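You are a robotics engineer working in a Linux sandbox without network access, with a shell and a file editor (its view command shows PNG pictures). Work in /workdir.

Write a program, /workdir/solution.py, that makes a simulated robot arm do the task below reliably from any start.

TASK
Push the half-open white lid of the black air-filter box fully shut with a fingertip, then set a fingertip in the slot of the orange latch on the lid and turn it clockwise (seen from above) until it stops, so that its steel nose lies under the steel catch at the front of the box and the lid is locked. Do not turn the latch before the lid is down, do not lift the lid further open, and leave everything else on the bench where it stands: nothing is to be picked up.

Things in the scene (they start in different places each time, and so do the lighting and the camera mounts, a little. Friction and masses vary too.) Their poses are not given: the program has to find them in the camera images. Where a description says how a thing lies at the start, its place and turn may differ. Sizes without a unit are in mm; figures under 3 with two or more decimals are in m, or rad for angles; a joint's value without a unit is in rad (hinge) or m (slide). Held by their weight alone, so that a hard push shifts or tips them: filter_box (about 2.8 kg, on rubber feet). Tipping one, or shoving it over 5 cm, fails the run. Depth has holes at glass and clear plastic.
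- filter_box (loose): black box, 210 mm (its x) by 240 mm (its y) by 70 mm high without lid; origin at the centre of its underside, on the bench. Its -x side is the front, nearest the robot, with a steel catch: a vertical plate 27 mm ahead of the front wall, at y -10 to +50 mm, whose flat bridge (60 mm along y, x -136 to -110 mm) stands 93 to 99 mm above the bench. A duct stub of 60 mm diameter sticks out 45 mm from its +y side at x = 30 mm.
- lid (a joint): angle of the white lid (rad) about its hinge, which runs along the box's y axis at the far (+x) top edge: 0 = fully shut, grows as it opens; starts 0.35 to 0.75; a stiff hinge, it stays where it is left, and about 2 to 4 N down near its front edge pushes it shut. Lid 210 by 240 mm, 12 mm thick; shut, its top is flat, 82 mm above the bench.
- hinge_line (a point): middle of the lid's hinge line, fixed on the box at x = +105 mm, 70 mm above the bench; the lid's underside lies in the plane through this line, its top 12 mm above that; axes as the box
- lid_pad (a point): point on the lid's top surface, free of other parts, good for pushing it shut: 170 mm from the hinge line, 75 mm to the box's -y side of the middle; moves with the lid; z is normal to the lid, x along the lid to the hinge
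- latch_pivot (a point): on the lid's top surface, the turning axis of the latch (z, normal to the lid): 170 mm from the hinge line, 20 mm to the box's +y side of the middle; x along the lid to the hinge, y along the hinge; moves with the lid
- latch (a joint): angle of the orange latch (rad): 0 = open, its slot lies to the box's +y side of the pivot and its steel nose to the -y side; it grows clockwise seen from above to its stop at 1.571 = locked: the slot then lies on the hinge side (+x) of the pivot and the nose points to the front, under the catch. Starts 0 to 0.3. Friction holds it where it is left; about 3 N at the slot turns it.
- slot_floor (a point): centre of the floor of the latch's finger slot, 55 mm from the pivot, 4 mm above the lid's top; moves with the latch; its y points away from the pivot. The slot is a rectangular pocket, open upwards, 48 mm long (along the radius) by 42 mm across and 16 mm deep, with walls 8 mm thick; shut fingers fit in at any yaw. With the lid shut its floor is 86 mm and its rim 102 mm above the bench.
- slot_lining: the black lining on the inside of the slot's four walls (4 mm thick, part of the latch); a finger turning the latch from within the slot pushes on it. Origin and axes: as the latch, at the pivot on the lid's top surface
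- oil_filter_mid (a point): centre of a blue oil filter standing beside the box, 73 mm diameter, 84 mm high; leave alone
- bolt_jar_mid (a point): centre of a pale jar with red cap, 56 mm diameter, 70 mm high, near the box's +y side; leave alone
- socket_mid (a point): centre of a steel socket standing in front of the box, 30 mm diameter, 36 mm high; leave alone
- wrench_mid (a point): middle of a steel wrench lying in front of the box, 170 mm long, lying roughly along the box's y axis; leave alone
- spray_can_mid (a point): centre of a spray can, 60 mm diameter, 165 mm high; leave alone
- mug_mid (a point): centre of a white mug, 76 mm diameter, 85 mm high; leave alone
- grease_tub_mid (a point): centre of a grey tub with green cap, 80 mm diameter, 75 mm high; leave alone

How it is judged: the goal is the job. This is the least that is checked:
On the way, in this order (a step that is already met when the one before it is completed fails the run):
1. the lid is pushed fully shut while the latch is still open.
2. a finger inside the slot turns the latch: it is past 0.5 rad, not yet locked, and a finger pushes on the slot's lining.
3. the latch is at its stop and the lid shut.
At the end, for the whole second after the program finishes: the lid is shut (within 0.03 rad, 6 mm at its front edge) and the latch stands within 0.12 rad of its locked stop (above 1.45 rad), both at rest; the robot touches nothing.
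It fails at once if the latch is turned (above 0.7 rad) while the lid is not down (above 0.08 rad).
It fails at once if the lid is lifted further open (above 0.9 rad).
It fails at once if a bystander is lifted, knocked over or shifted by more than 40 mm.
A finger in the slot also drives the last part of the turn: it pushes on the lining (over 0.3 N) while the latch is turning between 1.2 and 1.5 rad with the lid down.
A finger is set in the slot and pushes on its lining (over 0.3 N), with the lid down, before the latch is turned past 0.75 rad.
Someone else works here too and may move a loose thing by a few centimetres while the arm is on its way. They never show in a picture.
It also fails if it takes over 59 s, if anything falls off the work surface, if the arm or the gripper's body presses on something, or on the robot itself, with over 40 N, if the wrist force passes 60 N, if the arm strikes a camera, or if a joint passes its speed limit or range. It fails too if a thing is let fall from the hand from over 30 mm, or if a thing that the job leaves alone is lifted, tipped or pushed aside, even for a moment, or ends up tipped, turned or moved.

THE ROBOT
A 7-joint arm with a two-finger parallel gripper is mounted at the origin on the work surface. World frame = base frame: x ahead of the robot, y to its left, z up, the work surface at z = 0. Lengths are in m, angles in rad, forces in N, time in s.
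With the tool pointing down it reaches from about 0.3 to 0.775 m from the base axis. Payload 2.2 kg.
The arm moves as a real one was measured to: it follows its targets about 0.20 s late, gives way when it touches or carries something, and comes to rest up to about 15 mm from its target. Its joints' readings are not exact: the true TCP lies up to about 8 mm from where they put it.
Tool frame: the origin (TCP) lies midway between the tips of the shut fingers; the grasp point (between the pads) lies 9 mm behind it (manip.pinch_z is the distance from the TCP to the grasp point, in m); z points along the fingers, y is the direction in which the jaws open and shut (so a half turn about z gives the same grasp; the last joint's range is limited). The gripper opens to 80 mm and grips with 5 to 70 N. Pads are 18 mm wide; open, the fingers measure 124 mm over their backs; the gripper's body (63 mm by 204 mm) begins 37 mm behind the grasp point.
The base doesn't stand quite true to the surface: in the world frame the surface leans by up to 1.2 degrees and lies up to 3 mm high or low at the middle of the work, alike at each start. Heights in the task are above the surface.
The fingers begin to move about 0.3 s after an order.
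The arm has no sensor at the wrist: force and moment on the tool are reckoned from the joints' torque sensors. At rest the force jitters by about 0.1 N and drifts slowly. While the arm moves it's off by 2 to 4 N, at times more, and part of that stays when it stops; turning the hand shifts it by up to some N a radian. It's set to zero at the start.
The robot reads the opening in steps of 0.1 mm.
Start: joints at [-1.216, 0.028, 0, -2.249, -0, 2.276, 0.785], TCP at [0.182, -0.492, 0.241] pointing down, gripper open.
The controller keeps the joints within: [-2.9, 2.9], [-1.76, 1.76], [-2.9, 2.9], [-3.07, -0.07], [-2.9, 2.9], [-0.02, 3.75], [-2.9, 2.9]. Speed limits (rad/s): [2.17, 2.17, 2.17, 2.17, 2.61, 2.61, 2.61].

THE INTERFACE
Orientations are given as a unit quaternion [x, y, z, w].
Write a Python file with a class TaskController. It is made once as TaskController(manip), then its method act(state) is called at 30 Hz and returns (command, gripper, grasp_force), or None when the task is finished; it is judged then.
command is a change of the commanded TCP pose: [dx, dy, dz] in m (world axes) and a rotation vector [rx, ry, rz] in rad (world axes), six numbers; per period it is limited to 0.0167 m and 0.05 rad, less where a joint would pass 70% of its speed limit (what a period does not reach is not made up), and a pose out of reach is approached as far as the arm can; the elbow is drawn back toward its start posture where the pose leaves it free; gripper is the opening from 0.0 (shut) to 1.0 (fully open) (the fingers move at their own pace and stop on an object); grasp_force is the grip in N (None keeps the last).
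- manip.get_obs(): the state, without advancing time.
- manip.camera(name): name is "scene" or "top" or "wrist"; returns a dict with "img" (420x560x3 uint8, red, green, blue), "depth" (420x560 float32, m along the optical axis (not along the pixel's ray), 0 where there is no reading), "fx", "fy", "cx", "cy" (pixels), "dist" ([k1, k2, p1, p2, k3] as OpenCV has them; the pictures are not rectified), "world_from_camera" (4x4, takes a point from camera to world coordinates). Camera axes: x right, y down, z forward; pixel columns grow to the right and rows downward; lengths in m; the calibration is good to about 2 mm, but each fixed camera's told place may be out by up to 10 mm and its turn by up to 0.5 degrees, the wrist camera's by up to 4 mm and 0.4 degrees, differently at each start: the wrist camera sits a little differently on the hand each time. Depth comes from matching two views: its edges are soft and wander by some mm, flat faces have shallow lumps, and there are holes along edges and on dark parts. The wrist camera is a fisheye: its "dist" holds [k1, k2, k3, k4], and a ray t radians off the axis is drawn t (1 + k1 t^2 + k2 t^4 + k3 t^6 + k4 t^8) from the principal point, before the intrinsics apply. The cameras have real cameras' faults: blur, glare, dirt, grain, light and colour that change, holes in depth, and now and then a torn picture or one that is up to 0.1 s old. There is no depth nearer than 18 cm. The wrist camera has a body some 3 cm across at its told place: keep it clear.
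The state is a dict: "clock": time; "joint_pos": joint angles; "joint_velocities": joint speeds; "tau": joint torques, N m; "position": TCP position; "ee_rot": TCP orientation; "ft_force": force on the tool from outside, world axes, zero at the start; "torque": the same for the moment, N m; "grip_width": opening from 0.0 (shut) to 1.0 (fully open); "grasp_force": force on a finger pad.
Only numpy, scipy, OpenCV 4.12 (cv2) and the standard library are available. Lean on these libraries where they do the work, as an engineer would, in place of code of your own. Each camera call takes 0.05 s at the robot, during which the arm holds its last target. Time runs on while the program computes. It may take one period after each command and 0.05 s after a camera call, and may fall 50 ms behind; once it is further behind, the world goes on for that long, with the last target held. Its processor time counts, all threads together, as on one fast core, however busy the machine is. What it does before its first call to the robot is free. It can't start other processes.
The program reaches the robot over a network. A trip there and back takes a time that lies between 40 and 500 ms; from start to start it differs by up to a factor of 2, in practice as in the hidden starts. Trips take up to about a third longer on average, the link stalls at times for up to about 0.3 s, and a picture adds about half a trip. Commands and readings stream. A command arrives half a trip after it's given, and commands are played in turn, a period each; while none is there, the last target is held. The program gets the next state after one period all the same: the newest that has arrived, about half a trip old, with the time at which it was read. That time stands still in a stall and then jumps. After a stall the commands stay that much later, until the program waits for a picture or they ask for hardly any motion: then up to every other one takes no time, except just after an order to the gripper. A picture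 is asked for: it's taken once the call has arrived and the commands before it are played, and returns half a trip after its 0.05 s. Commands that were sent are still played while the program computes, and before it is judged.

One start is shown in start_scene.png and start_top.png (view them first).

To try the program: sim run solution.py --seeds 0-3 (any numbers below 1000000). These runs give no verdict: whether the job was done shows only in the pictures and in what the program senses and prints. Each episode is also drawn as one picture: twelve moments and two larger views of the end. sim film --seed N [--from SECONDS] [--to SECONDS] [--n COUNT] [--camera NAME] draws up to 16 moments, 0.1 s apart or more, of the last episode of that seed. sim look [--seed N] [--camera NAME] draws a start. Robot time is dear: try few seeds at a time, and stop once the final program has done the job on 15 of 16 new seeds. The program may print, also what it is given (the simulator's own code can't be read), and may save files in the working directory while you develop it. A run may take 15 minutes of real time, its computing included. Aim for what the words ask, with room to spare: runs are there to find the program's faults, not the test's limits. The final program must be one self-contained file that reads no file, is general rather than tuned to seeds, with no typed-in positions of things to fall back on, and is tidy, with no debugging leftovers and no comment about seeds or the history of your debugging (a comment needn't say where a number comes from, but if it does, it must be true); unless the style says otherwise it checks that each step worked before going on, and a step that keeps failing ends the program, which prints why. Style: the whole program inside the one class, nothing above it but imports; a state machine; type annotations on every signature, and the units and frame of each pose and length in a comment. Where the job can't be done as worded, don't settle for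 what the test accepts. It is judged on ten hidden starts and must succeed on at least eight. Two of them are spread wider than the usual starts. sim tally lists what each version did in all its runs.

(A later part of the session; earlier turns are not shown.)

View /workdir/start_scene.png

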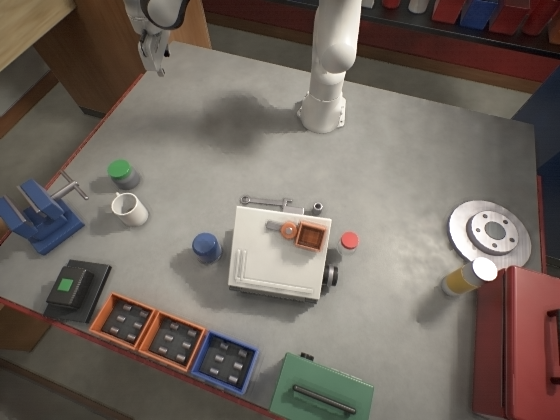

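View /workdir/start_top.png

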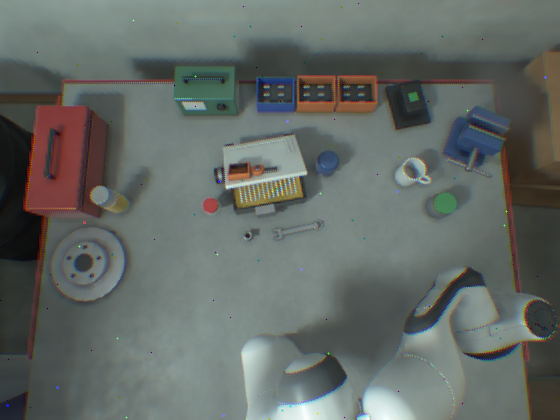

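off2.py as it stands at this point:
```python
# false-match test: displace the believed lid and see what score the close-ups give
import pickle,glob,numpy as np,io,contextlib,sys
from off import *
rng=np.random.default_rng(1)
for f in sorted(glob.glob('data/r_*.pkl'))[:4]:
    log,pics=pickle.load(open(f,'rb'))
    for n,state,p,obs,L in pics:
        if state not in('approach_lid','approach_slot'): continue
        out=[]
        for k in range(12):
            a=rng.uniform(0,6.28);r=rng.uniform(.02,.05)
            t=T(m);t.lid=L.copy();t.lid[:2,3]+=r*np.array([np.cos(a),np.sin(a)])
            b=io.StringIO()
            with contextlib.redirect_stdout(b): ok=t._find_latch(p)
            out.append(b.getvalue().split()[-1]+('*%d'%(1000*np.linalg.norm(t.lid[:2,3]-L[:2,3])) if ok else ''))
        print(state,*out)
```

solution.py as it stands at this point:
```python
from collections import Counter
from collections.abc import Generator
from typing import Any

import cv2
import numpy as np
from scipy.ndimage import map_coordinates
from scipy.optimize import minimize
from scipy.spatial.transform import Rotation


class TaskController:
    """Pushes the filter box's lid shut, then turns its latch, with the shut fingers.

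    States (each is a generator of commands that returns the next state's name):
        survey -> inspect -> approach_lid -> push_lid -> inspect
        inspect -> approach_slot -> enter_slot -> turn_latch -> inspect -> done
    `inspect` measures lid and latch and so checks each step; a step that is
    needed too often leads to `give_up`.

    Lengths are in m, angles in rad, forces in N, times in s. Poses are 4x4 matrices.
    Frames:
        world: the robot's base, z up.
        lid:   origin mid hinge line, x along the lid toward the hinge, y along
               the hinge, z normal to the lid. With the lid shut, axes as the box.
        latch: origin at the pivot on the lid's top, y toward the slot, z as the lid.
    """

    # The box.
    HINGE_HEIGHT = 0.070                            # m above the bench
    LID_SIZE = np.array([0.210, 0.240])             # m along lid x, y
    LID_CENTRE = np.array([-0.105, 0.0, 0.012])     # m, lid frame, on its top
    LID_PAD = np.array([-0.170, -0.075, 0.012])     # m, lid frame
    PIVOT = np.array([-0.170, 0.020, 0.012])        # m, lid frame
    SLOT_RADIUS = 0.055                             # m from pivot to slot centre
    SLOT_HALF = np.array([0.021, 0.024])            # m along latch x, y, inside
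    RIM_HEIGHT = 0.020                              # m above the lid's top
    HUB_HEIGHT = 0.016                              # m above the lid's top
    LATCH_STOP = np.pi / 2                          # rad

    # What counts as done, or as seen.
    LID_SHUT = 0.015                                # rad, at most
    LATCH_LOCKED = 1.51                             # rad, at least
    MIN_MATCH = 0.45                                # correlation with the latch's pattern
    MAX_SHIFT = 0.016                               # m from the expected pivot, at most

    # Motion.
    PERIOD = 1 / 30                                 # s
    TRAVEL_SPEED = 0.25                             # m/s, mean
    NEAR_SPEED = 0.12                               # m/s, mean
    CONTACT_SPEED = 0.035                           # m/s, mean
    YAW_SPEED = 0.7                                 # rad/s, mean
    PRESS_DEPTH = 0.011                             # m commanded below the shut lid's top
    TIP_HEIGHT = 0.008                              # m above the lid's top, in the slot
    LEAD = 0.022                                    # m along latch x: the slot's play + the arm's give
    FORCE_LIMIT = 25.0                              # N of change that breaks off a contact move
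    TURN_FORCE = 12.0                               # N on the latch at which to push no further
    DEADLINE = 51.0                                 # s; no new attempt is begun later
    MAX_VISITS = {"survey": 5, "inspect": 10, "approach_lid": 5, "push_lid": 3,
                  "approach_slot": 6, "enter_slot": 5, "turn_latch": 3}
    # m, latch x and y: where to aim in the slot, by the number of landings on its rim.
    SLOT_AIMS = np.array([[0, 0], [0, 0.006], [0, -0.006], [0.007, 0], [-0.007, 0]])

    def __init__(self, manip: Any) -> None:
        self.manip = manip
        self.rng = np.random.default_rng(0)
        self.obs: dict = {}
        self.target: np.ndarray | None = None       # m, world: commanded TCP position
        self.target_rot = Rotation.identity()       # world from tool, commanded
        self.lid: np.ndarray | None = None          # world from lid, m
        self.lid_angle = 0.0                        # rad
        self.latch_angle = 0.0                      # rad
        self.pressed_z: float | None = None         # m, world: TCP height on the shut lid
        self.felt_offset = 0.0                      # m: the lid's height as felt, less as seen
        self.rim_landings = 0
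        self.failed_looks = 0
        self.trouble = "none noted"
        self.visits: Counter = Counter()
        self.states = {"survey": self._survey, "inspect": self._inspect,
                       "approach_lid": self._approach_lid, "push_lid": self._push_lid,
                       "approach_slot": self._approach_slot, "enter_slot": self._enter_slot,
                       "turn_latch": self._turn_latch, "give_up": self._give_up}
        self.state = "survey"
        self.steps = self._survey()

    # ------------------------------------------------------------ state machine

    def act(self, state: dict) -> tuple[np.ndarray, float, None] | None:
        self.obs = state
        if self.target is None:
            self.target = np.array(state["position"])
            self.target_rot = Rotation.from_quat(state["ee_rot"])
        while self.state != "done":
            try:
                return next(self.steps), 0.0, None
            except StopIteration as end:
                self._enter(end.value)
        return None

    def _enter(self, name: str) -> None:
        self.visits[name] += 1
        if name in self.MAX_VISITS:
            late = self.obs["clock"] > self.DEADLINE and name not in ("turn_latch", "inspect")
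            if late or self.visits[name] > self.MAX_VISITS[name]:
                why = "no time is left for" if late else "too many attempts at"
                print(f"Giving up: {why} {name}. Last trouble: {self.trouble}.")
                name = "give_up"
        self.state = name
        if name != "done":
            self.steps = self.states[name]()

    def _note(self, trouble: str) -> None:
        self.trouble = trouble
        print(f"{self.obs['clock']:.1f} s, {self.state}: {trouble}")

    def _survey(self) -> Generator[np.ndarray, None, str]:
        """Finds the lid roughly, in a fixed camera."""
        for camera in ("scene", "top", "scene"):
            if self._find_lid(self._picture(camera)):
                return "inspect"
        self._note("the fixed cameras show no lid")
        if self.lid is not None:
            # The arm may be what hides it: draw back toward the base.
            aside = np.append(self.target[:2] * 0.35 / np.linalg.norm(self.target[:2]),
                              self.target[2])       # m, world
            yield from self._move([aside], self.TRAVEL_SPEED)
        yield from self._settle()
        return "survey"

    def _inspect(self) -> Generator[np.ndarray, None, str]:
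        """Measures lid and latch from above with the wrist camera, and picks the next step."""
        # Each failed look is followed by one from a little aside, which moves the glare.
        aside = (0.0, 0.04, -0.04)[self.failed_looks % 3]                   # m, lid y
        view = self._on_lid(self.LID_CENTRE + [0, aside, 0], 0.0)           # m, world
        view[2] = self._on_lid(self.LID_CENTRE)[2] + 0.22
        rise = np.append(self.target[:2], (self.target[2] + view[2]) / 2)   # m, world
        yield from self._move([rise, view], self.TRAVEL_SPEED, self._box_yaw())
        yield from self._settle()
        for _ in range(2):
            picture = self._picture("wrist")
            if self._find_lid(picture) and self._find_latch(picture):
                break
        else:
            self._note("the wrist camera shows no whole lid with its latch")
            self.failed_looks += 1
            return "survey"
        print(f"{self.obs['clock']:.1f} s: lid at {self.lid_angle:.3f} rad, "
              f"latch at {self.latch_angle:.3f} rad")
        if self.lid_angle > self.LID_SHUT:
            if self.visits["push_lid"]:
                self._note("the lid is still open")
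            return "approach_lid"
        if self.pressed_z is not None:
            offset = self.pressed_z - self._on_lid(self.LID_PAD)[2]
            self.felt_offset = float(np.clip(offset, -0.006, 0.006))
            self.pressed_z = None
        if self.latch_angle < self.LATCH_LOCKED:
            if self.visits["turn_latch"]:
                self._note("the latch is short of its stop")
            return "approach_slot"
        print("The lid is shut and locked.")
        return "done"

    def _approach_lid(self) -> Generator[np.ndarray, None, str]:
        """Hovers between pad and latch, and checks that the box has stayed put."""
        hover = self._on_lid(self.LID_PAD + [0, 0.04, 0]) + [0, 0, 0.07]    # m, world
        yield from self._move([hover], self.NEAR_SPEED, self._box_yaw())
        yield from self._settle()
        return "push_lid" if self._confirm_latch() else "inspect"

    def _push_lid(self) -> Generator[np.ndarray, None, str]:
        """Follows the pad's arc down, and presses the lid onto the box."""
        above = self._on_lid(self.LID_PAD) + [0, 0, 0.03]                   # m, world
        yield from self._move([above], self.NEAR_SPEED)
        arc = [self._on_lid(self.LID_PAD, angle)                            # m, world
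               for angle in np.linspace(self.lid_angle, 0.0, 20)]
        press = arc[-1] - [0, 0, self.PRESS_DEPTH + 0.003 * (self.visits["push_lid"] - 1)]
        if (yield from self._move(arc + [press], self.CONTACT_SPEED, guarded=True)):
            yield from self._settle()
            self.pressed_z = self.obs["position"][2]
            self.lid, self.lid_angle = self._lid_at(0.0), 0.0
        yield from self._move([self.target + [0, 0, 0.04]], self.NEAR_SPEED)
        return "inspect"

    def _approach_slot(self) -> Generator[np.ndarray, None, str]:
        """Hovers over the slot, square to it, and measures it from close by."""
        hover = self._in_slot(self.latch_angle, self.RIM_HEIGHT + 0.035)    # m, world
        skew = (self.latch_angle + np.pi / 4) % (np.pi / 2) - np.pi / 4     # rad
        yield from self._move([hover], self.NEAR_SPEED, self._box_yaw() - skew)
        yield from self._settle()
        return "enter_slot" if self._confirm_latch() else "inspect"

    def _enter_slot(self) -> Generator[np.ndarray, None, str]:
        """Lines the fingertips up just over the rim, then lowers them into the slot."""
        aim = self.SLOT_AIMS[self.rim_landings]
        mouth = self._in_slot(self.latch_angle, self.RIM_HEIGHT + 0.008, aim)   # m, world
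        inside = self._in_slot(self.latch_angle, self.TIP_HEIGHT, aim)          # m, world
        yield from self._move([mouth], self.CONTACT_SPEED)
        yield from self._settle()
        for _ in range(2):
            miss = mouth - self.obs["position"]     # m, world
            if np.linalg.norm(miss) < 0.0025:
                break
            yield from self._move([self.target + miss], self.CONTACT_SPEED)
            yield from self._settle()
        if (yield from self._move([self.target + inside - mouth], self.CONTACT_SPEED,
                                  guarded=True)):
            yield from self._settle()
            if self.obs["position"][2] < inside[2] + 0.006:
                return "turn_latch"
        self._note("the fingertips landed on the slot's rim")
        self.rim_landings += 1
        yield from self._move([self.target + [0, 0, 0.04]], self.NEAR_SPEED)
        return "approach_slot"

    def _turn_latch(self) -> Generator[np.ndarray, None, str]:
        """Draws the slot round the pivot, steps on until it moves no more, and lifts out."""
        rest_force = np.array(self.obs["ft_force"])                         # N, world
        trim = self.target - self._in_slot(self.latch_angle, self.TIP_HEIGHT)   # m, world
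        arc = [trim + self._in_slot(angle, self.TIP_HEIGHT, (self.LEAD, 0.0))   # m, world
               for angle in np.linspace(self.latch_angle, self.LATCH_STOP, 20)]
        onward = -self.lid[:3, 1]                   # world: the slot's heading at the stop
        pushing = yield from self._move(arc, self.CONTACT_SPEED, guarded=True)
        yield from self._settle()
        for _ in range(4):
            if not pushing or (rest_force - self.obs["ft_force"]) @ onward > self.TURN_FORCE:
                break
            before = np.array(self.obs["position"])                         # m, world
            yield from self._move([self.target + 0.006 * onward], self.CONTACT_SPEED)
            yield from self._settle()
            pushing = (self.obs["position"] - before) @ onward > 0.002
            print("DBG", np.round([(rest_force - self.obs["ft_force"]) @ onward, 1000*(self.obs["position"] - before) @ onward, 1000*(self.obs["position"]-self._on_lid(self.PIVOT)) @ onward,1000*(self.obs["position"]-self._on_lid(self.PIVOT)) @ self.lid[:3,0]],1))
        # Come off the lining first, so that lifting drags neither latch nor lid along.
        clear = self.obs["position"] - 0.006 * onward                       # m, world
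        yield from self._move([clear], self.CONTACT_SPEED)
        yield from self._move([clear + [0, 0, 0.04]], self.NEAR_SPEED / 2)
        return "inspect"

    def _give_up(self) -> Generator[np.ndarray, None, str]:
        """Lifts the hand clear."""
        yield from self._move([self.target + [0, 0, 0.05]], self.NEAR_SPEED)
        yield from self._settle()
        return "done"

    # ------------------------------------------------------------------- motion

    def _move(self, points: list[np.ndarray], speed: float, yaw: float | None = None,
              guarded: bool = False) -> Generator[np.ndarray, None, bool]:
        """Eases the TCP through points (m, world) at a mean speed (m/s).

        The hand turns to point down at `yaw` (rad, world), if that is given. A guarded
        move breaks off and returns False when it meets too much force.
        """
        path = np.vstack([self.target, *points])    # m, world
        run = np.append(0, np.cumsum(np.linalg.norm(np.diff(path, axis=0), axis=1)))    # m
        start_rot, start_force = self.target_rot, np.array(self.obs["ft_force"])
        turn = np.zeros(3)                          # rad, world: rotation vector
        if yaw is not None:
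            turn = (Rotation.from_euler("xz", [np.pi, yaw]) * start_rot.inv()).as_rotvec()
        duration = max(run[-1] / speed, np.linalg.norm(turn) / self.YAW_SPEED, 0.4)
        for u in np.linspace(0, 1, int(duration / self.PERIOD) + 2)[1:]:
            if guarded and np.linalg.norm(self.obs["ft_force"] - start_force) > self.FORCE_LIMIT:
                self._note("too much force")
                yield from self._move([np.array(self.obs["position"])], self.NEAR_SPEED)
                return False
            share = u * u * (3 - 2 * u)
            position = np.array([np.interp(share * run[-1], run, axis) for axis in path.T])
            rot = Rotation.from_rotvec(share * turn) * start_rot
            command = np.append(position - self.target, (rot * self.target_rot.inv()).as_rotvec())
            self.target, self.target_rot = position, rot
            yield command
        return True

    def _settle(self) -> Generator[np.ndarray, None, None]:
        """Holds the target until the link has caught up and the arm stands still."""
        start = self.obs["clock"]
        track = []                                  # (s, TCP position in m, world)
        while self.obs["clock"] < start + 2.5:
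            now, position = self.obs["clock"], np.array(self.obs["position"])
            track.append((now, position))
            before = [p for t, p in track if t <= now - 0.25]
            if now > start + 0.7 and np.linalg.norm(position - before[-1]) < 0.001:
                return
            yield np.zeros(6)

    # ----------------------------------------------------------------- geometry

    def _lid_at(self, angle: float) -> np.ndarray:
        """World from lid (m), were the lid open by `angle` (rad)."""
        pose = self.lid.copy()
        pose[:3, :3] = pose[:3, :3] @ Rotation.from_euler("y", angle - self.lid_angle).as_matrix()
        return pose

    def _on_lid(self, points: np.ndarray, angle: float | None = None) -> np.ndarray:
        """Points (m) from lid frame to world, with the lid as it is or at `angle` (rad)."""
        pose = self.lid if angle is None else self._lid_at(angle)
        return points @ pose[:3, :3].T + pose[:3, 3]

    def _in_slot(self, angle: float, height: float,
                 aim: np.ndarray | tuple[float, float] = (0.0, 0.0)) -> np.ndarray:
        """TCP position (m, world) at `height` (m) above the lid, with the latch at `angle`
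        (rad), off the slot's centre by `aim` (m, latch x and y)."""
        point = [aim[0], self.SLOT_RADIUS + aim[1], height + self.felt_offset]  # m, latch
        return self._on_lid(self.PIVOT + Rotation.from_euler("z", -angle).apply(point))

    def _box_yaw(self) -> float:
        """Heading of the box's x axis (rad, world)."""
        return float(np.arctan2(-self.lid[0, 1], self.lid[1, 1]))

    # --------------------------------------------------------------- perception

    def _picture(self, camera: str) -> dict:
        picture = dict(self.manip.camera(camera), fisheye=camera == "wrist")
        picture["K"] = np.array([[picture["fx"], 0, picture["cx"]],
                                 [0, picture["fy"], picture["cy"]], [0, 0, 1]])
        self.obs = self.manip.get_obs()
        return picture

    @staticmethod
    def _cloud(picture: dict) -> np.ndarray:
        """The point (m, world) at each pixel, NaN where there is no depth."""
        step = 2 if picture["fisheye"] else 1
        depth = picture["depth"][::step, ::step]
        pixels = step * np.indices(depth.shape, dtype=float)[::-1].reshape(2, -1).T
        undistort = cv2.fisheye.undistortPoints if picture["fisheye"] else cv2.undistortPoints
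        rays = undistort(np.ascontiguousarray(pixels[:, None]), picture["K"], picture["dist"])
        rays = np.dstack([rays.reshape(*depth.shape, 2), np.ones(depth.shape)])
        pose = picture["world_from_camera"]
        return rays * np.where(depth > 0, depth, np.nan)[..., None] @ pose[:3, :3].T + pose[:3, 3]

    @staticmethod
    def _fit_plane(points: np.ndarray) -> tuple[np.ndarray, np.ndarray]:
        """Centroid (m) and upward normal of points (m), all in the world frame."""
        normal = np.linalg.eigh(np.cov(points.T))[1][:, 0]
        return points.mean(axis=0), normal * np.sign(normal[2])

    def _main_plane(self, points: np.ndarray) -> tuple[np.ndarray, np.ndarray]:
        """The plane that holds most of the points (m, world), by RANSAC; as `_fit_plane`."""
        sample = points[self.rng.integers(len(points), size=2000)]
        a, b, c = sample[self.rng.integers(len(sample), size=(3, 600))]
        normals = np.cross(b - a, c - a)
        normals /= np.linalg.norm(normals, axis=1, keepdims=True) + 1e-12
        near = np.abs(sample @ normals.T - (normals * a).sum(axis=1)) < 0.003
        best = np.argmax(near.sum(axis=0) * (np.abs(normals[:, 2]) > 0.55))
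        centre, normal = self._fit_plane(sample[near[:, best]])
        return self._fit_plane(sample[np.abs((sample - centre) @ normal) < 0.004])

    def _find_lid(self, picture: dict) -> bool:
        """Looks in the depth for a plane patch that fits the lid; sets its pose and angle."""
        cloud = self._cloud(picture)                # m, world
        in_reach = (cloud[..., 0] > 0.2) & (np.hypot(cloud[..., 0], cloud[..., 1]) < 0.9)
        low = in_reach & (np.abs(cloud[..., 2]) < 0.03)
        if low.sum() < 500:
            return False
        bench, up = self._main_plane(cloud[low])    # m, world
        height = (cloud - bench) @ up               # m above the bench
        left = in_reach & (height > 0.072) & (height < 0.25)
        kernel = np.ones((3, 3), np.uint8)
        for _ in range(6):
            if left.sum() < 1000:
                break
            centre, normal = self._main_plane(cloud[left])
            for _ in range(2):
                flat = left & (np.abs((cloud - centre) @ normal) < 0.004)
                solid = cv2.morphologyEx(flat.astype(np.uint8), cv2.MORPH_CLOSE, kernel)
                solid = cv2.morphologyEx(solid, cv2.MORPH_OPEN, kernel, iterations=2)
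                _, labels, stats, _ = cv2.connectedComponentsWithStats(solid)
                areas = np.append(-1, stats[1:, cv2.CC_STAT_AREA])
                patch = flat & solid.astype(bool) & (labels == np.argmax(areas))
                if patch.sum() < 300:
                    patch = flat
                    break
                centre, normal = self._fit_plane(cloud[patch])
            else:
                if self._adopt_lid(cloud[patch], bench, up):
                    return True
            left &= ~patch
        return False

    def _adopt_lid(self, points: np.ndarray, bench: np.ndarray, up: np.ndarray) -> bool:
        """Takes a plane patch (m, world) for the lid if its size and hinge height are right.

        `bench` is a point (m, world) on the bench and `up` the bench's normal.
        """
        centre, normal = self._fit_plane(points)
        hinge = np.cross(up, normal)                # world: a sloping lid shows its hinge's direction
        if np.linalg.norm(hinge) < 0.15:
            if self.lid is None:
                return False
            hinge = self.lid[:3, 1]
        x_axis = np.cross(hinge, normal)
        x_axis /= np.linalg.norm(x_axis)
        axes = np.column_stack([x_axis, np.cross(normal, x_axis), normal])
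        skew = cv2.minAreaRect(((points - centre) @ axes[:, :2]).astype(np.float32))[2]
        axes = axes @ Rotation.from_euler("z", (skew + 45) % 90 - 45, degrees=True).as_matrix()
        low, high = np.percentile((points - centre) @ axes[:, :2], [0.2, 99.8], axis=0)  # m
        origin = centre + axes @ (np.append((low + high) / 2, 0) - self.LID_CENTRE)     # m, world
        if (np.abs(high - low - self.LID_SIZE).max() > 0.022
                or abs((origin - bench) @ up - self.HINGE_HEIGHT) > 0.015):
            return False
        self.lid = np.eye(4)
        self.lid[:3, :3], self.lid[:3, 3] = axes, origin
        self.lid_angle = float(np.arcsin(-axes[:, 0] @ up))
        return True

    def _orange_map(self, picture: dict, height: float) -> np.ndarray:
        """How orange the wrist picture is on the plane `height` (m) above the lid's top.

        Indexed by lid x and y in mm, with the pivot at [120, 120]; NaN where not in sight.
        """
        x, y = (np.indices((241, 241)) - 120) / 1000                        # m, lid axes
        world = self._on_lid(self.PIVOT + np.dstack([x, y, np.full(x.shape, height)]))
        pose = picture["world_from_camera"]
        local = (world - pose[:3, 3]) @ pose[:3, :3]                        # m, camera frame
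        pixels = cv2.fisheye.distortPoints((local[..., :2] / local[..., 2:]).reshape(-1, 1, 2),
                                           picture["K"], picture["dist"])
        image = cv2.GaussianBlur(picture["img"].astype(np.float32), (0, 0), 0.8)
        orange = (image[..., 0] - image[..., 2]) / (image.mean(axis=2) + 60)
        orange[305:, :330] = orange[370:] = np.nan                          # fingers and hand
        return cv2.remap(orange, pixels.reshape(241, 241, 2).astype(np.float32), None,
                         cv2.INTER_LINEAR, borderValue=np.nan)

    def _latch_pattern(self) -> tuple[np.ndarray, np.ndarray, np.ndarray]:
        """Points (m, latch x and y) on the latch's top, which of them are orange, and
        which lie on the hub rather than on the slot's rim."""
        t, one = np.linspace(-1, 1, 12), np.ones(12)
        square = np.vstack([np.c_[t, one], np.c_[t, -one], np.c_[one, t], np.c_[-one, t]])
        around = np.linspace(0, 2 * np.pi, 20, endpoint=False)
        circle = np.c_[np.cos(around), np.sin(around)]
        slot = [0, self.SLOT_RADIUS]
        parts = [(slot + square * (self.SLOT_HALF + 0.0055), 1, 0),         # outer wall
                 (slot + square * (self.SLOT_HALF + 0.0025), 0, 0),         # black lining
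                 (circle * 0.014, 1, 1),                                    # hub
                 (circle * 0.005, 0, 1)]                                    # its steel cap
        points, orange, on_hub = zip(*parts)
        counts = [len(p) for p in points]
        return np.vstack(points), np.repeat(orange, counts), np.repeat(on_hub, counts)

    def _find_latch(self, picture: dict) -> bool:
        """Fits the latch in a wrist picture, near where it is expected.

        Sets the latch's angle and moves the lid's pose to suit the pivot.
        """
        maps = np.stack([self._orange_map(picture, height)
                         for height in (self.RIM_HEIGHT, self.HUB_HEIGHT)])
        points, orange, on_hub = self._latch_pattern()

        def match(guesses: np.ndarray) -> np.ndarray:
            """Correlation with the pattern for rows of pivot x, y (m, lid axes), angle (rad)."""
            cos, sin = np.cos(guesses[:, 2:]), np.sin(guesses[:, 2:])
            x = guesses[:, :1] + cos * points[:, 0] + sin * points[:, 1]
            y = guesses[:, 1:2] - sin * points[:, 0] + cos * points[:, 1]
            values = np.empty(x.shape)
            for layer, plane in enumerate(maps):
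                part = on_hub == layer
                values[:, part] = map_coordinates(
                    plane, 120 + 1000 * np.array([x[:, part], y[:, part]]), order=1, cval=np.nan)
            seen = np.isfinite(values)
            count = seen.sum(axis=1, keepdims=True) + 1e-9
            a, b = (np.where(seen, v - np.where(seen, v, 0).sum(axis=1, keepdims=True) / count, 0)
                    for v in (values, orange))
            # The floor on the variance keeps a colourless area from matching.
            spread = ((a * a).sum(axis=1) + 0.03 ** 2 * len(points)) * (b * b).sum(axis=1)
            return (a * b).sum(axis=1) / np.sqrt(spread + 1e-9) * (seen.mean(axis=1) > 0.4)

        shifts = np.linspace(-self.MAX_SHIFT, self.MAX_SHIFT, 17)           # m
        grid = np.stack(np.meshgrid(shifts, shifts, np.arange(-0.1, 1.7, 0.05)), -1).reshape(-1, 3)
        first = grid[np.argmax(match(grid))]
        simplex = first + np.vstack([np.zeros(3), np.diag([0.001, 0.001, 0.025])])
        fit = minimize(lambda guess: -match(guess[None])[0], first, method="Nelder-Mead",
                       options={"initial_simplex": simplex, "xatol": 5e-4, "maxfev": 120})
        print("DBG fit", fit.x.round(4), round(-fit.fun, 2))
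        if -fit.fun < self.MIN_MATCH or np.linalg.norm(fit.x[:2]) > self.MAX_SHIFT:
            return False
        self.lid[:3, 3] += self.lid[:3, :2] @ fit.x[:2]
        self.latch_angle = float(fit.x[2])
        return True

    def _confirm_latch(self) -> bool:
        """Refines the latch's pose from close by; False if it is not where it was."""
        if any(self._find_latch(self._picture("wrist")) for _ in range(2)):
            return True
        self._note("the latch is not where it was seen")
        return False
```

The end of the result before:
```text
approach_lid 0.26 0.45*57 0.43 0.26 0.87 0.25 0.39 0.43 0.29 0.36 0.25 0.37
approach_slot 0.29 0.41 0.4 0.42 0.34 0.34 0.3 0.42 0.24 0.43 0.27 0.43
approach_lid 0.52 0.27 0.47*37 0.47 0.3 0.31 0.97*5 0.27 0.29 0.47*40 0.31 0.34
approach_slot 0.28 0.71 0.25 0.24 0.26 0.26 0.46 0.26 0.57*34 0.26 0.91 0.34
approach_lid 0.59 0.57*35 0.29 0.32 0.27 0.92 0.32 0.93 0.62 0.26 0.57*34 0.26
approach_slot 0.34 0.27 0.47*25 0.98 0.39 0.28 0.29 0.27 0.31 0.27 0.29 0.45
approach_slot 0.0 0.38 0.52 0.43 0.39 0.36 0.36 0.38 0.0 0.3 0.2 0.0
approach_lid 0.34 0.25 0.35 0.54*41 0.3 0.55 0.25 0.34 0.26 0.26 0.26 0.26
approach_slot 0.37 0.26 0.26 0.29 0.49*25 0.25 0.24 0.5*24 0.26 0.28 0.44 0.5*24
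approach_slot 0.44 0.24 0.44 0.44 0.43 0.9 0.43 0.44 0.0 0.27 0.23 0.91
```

```bash
cd /workdir; python - <<'E'
s=open('solution.py').read()
a=s.index("    def _find_latch(")
s=s[:a]+'''    def _find_latch(self, picture: dict, reach: float, angles: np.ndarray) -> bool:
        """Fits the latch in a wrist picture: its pivot up to `reach` (m) from where it is
        expected, its angle near one of `angles` (rad).

        If the best fit is good and lies within MAX_SHIFT, this sets the latch's angle and
        moves the lid's pose to suit the pivot.
        """
        maps = [self._orange_map(picture, height) for height in (self.RIM_HEIGHT, self.HUB_HEIGHT)]
        points, orange, on_hub = self._latch_pattern()

        def match(guesses: np.ndarray) -> np.ndarray:
            """Correlation with the pattern for rows of pivot x, y (m, lid axes), angle (rad)."""
            x, y, angle = guesses.astype(np.float32).T[..., None]
            rows = self.MAP_HALF + 1000 * (x + np.cos(angle) * points[0] + np.sin(angle) * points[1])
            cols = self.MAP_HALF + 1000 * (y - np.sin(angle) * points[0] + np.cos(angle) * points[1])
            rim, hub = (cv2.remap(plane, cols, rows, cv2.INTER_LINEAR, borderValue=np.nan)
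                        for plane in maps)
            values = np.where(on_hub, hub, rim)
            seen = np.isfinite(values)
            values[~seen] = 0
            count, oranges, total = seen.sum(axis=1) + 1e-6, seen @ orange, values.sum(axis=1)
            covariance = values @ orange - total * oranges / count
            # The floor on the variance keeps a colourless area from matching.
            variance = (values ** 2).sum(axis=1) - total ** 2 / count + 0.03 ** 2 * len(orange)
            score = covariance / np.sqrt(variance * (oranges - oranges ** 2 / count) + 1e-6)
            return np.where(count > 0.4 * len(orange), score, 0.0)

        shifts = np.arange(-reach, reach + 0.001, 0.002)                    # m
        grid = np.stack(np.meshgrid(shifts, shifts, angles), axis=-1).reshape(-1, 3)
        first = grid[np.argmax(match(grid))]
        simplex = first + np.vstack([np.zeros(3), np.diag([0.001, 0.001, 0.025])])
        fit = minimize(lambda guess: -match(guess[None])[0], first, method="Nelder-Mead",
                       options={"initial_simplex": simplex, "xatol": 5e-4, "maxfev": 120})
        print("DBG fit", fit.x.round(4), round(-fit.fun, 2))
        if -fit.fun < self.MIN_MATCH or np.linalg.norm(fit.x[:2]) > self.MAX_SHIFT:
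            return False
        self.lid[:3, 3] += self.lid[:3, :2] @ fit.x[:2]
        self.latch_angle = float(fit.x[2])
        return True

    def _confirm_latch(self) -> bool:
        """Refines the latch's pose from close by; False if it is not where it was.

        The search is wide, so that a box that has been moved is found where it now is.
        """
        angles = self.latch_angle + np.linspace(-0.2, 0.2, 9)               # rad
        if any(self._find_latch(self._picture("wrist"), 0.05, angles) for _ in range(2)):
            return True
        self._note("the latch is not where it was seen")
        return False
'''
s=s.replace("from scipy.ndimage import map_coordinates\n","")
s=s.replace("""            if self._find_lid(picture) and self._find_latch(picture):""","""            if self._find_lid(picture) and self._find_latch(picture, self.MAX_SHIFT,
                                                            np.arange(-0.1, 1.7, 0.05)):""")
s=s.replace("""        Indexed by lid x and y in mm, with the pivot at [120, 120]; NaN where not in sight.
        \"\"\"
        x, y = (np.indices((241, 241)) - 120) / 1000                        # m, lid axes""","""        Indexed by lid x and y in mm, with the pivot in the middle; NaN where not in sight.
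        \"\"\"
        size = 2 * self.MAP_HALF + 1
        x, y = (np.indices((size, size)) - self.MAP_HALF) / 1000            # m, lid axes""")
s=s.replace("pixels.reshape(241, 241, 2)","pixels.reshape(size, size, 2)")
s=s.replace("""    MAX_SHIFT = 0.016 ""","""    MAP_HALF = 140                                  # mm about the pivot searched for the latch
    MAX_SHIFT = 0.016 """)
s=s.replace("""        return np.vstack(points), np.repeat(orange, counts), np.repeat(on_hub, counts)""","""        return (np.vstack(points).T.astype(np.float32),
                np.repeat(orange, counts).astype(np.float32), np.repeat(on_hub, counts))""")
s=s.replace('''"""Points (m, latch x and y) on''','''"""Points (m, a row each for latch x and y) on''').replace("""the latch's top, which of them are orange, and
        which lie on""","""the latch's top, which of them are
        orange, and which lie on""")
s=s.replace("MIN_MATCH = 0.45","MIN_MATCH = 0.50")
open('solution.py','w').write(s)
s=open('off2.py').read()
s=s.replace("ok=t._find_latch(p)","t0=time.process_time();ok=t._find_latch(p,.05,ang+np.linspace(-.2,.2,9));dt=time.process_time()-t0").replace("        if state not in","""        if state=='inspect':
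            t=T(m);t.lid=L.copy();t._find_lid(p);t._find_latch(p,.016,np.arange(-.1,1.7,.05));ang=t.latch_angle
        if state not in""").replace("r=rng.uniform(.02,.05)","r=rng.uniform(.02,.05)*(k>0)").replace("print(state,*out)","print(state,round(dt,2),*out)")
open('off2.py','w').write(s)
E
OMP_NUM_THREADS=1 OPENBLAS_NUM_THREADS=1 python off2.py
```

```text
DBG fit [-0.0036 -0.0008  0.2679] 0.87
approach_lid 0.22 0.89*1 0.65 0.93 0.66 0.87 0.87 0.85 0.93 0.69 0.7 0.88 0.58
DBG fit [-0.0015 -0.0007  0.3097] 0.62
approach_slot 0.23 0.73*3 0.73 0.73 0.73 0.74 0.73 0.73 0.73 0.73 0.73 0.74 0.73
DBG fit [-5.0000e-04 -5.0000e-04  1.5705e+00] 0.84
DBG fit [-4.100e-03 -2.000e-04  2.104e-01] 0.95
approach_lid 0.2 0.96*2 0.97 0.92 0.95 0.74 0.78 0.97*5 0.94 0.71 0.97 0.78 0.79
DBG fit [-0.0004 -0.      0.2158] 0.89
approach_slot 0.27 0.91*5 0.91 0.91 0.9 0.91 0.91 0.91 0.91 0.91 0.91 0.91 0.91
DBG fit [-5.0000e-04 -5.0000e-04  1.5711e+00] 0.91
DBG fit [0.0002 0.0004 0.1354] 0.89
approach_lid 0.28 0.92*2 0.84 0.93 0.7 0.84 0.92 0.73 0.93 0.93 0.93 0.9 0.93
DBG fit [-0.0011 -0.0009  0.1235] 0.87
approach_slot 0.48 0.98*4 0.98 0.98 0.98 0.98 0.98 0.98 0.98 0.98 0.98 0.98 0.98
DBG fit [-4.0000e-04 -4.0000e-04  1.4085e+00] 0.92
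approach_slot 0.48 0.97*2 0.97 0.97 0.97 0.97 0.98 0.97 0.97 0.97 0.97 0.97 0.97
DBG fit [-1.000e-04 -9.000e-04  1.562e+00] 0.91
DBG fit [-1.000e-04  3.000e-04  1.347e-01] 0.89
approach_lid 0.38 0.97*2 0.96 0.87 0.96 0.77 0.76 0.96 0.77 0.74 0.71 0.96 0.97
DBG fit [-0.0016  0.0004  0.1393] 0.76
approach_slot 0.45 0.91*4 0.91 0.91 0.91 0.91 0.91 0.91 0.91 0.91 0.91 0.91 0.91
DBG fit [-8.0000e-04 -0.0000e+00  1.4418e+00] 0.87
approach_slot 0.44 0.9*3 0.9 0.91 0.91 0.91 0.9 0.91 0.91 0.9 0.91 0.9 0.91
DBG fit [-1.0000e-03 -1.0000e-04  1.5371e+00] 0.87
```

```bash
cd /workdir; (cat solution.py wrap.txt; echo EXTRA=False) > dev.py; sim run dev.py --seeds 4-9 | grep -v -- '->'
```

```text
seed 4: ran (32.48 s, 0.53 s of it while the program computed)
  peaks (forces smoothed over 0.04 s; joint_speed as a share of its limit): {'wrist_N': 12.5, 'joint_speed': 0.4}
  printed:
    DBG fit [-0.0042 -0.0005  0.1137] 0.91
    4.4 s: lid at 0.587 rad, latch at 0.114 rad
    DBG fit [-0.0022 -0.      0.1025] 0.96
    DBG fit [-0.0007 -0.0003  0.1059] 0.86
    14.5 s: lid at -0.005 rad, latch at 0.106 rad
    DBG fit [-0.0027  0.0031  0.11  ] 0.98
    DBG [ 9.2  2.1  7.8 48.9]
    DBG [11.9  0.2  8.  48.9]
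    DBG fit [-7.0000e-04 -2.0000e-04  1.5808e+00] 0.9
    31.0 s: lid at -0.004 rad, latch at 1.581 rad
    The lid is shut and locked.
    /workdir/data/r_1799216256535.pkl
seed 5: ran (31.28 s, 0.47 s of it while the program computed)
  peaks (forces smoothed over 0.04 s; joint_speed as a share of its limit): {'wrist_N': 11.37, 'joint_speed': 0.4}
  printed:
    DBG fit [ 0.0003 -0.0003  0.1115] 0.91
    5.3 s: lid at 0.362 rad, latch at 0.111 rad
    DBG fit [-0.003   0.0011  0.1105] 0.97
    DBG fit [-0.0006  0.      0.1188] 0.78
    14.4 s: lid at -0.005 rad, latch at 0.119 rad
    DBG fit [-0.0029  0.0027  0.1153] 0.89
    DBG [ 7.9  0.2  6.5 52. ]
    DBG fit [-5.0000e-04 -5.0000e-04  1.5714e+00] 0.91
    29.8 s: lid at -0.004 rad, latch at 1.571 rad
    The lid is shut and locked.
    /workdir/data/r_1799216250944.pkl
seed 6: ran (32.02 s, 0.49 s of it while the program computed)
  peaks (forces smoothed over 0.04 s; joint_speed as a share of its limit): {'wrist_N': 11.14, 'joint_speed': 0.36}
  printed:
    DBG fit [-0.003  -0.0004  0.1979] 0.86
    4.8 s: lid at 0.740 rad, latch at 0.198 rad
    DBG fit [-0.0023 -0.0004  0.1952] 0.93
    DBG fit [-0.0007 -0.0006  0.1879] 0.9
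    15.9 s: lid at -0.005 rad, latch at 0.188 rad
    DBG fit [-0.0019  0.0033  0.1709] 0.92
    DBG [ 9.2  0.2  6.  49.4]
    DBG fit [-6.0000e-04 -0.0000e+00  1.5757e+00] 0.87
    30.5 s: lid at -0.005 rad, latch at 1.576 rad
    The lid is shut and locked.
    /workdir/data/r_1799216256135.pkl
seed 7: ran (31.87 s, 0.53 s of it while the program computed)
  peaks (forces smoothed over 0.04 s; joint_speed as a share of its limit): {'wrist_N': 9.98, 'joint_speed': 0.36}
  printed:
    DBG fit [-0.0011 -0.0008  0.2672] 0.8
    5.2 s: lid at 0.465 rad, latch at 0.267 rad
    DBG fit [-0.0018  0.0009  0.2487] 0.91
    DBG fit [-0.0014 -0.0008  0.2591] 0.86
    15.2 s: lid at -0.006 rad, latch at 0.259 rad
    DBG fit [-0.0006  0.0037  0.2485] 0.98
    DBG [ 7.3  0.2  8.1 50.6]
    DBG fit [-5.0000e-04 -6.0000e-04  1.5704e+00] 0.9
    30.4 s: lid at -0.005 rad, latch at 1.570 rad
    The lid is shut and locked.
    /workdir/data/r_1799216253642.pkl
seed 8: ran (30.76 s, 0.48 s of it while the program computed)
  peaks (forces smoothed over 0.04 s; joint_speed as a share of its limit): {'wrist_N': 11.82, 'joint_speed': 0.37}
  printed:
    DBG fit [-0.0032 -0.0005  0.1144] 0.92
    4.6 s: lid at 0.693 rad, latch at 0.114 rad
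    DBG fit [-0.0017  0.0006  0.1099] 0.9
    DBG fit [-0.0004 -0.0004  0.1146] 0.85
    15.1 s: lid at -0.004 rad, latch at 0.115 rad
    DBG fit [-0.0023  0.0059  0.1174] 0.97
    DBG [ 9.2  1.1  8.8 44. ]
    DBG fit [-3.0000e-04 -5.0000e-04  1.5711e+00] 0.9
    29.3 s: lid at -0.004 rad, latch at 1.571 rad
    The lid is shut and locked.
    /workdir/data/r_1799216348064.pkl
seed 9: ran (30.67 s, 0.43 s of it while the program computed)
  peaks (forces smoothed over 0.04 s; joint_speed as a share of its limit): {'wrist_N': 13.11, 'joint_speed': 0.34}
  printed:
    DBG fit [-0.0037 -0.0006  0.2736] 0.91
    4.3 s: lid at 0.633 rad, latch at 0.274 rad
    DBG fit [-0.0022 -0.0006  0.2674] 0.87
    DBG fit [-2.000e-04 -4.000e-04  2.748e-01] 0.83
    14.9 s: lid at -0.005 rad, latch at 0.275 rad
    DBG fit [-0.0013  0.0056  0.2723] 0.93
    DBG [11.4  0.3  4.3 41.2]
    DBG fit [-3.0000e-04 -6.0000e-04  1.5714e+00] 0.89
    29.2 s: lid at -0.005 rad, latch at 1.571 rad
    The lid is shut and locked.
    /workdir/data/r_1799216351553.pkl
seed 4 drawn, picture: /workdir/pics/film_17_4.png
seed 5 drawn, picture: /workdir/pics/film_17_5.png
seed 6 drawn, picture: /workdir/pics/film_17_6.png
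seed 7 drawn, picture: /workdir/pics/film_17_7.png
seed 8 drawn, picture: /workdir/pics/film_17_8.png
seed 9 drawn, picture: /workdir/pics/film_17_9.png
6 run
```

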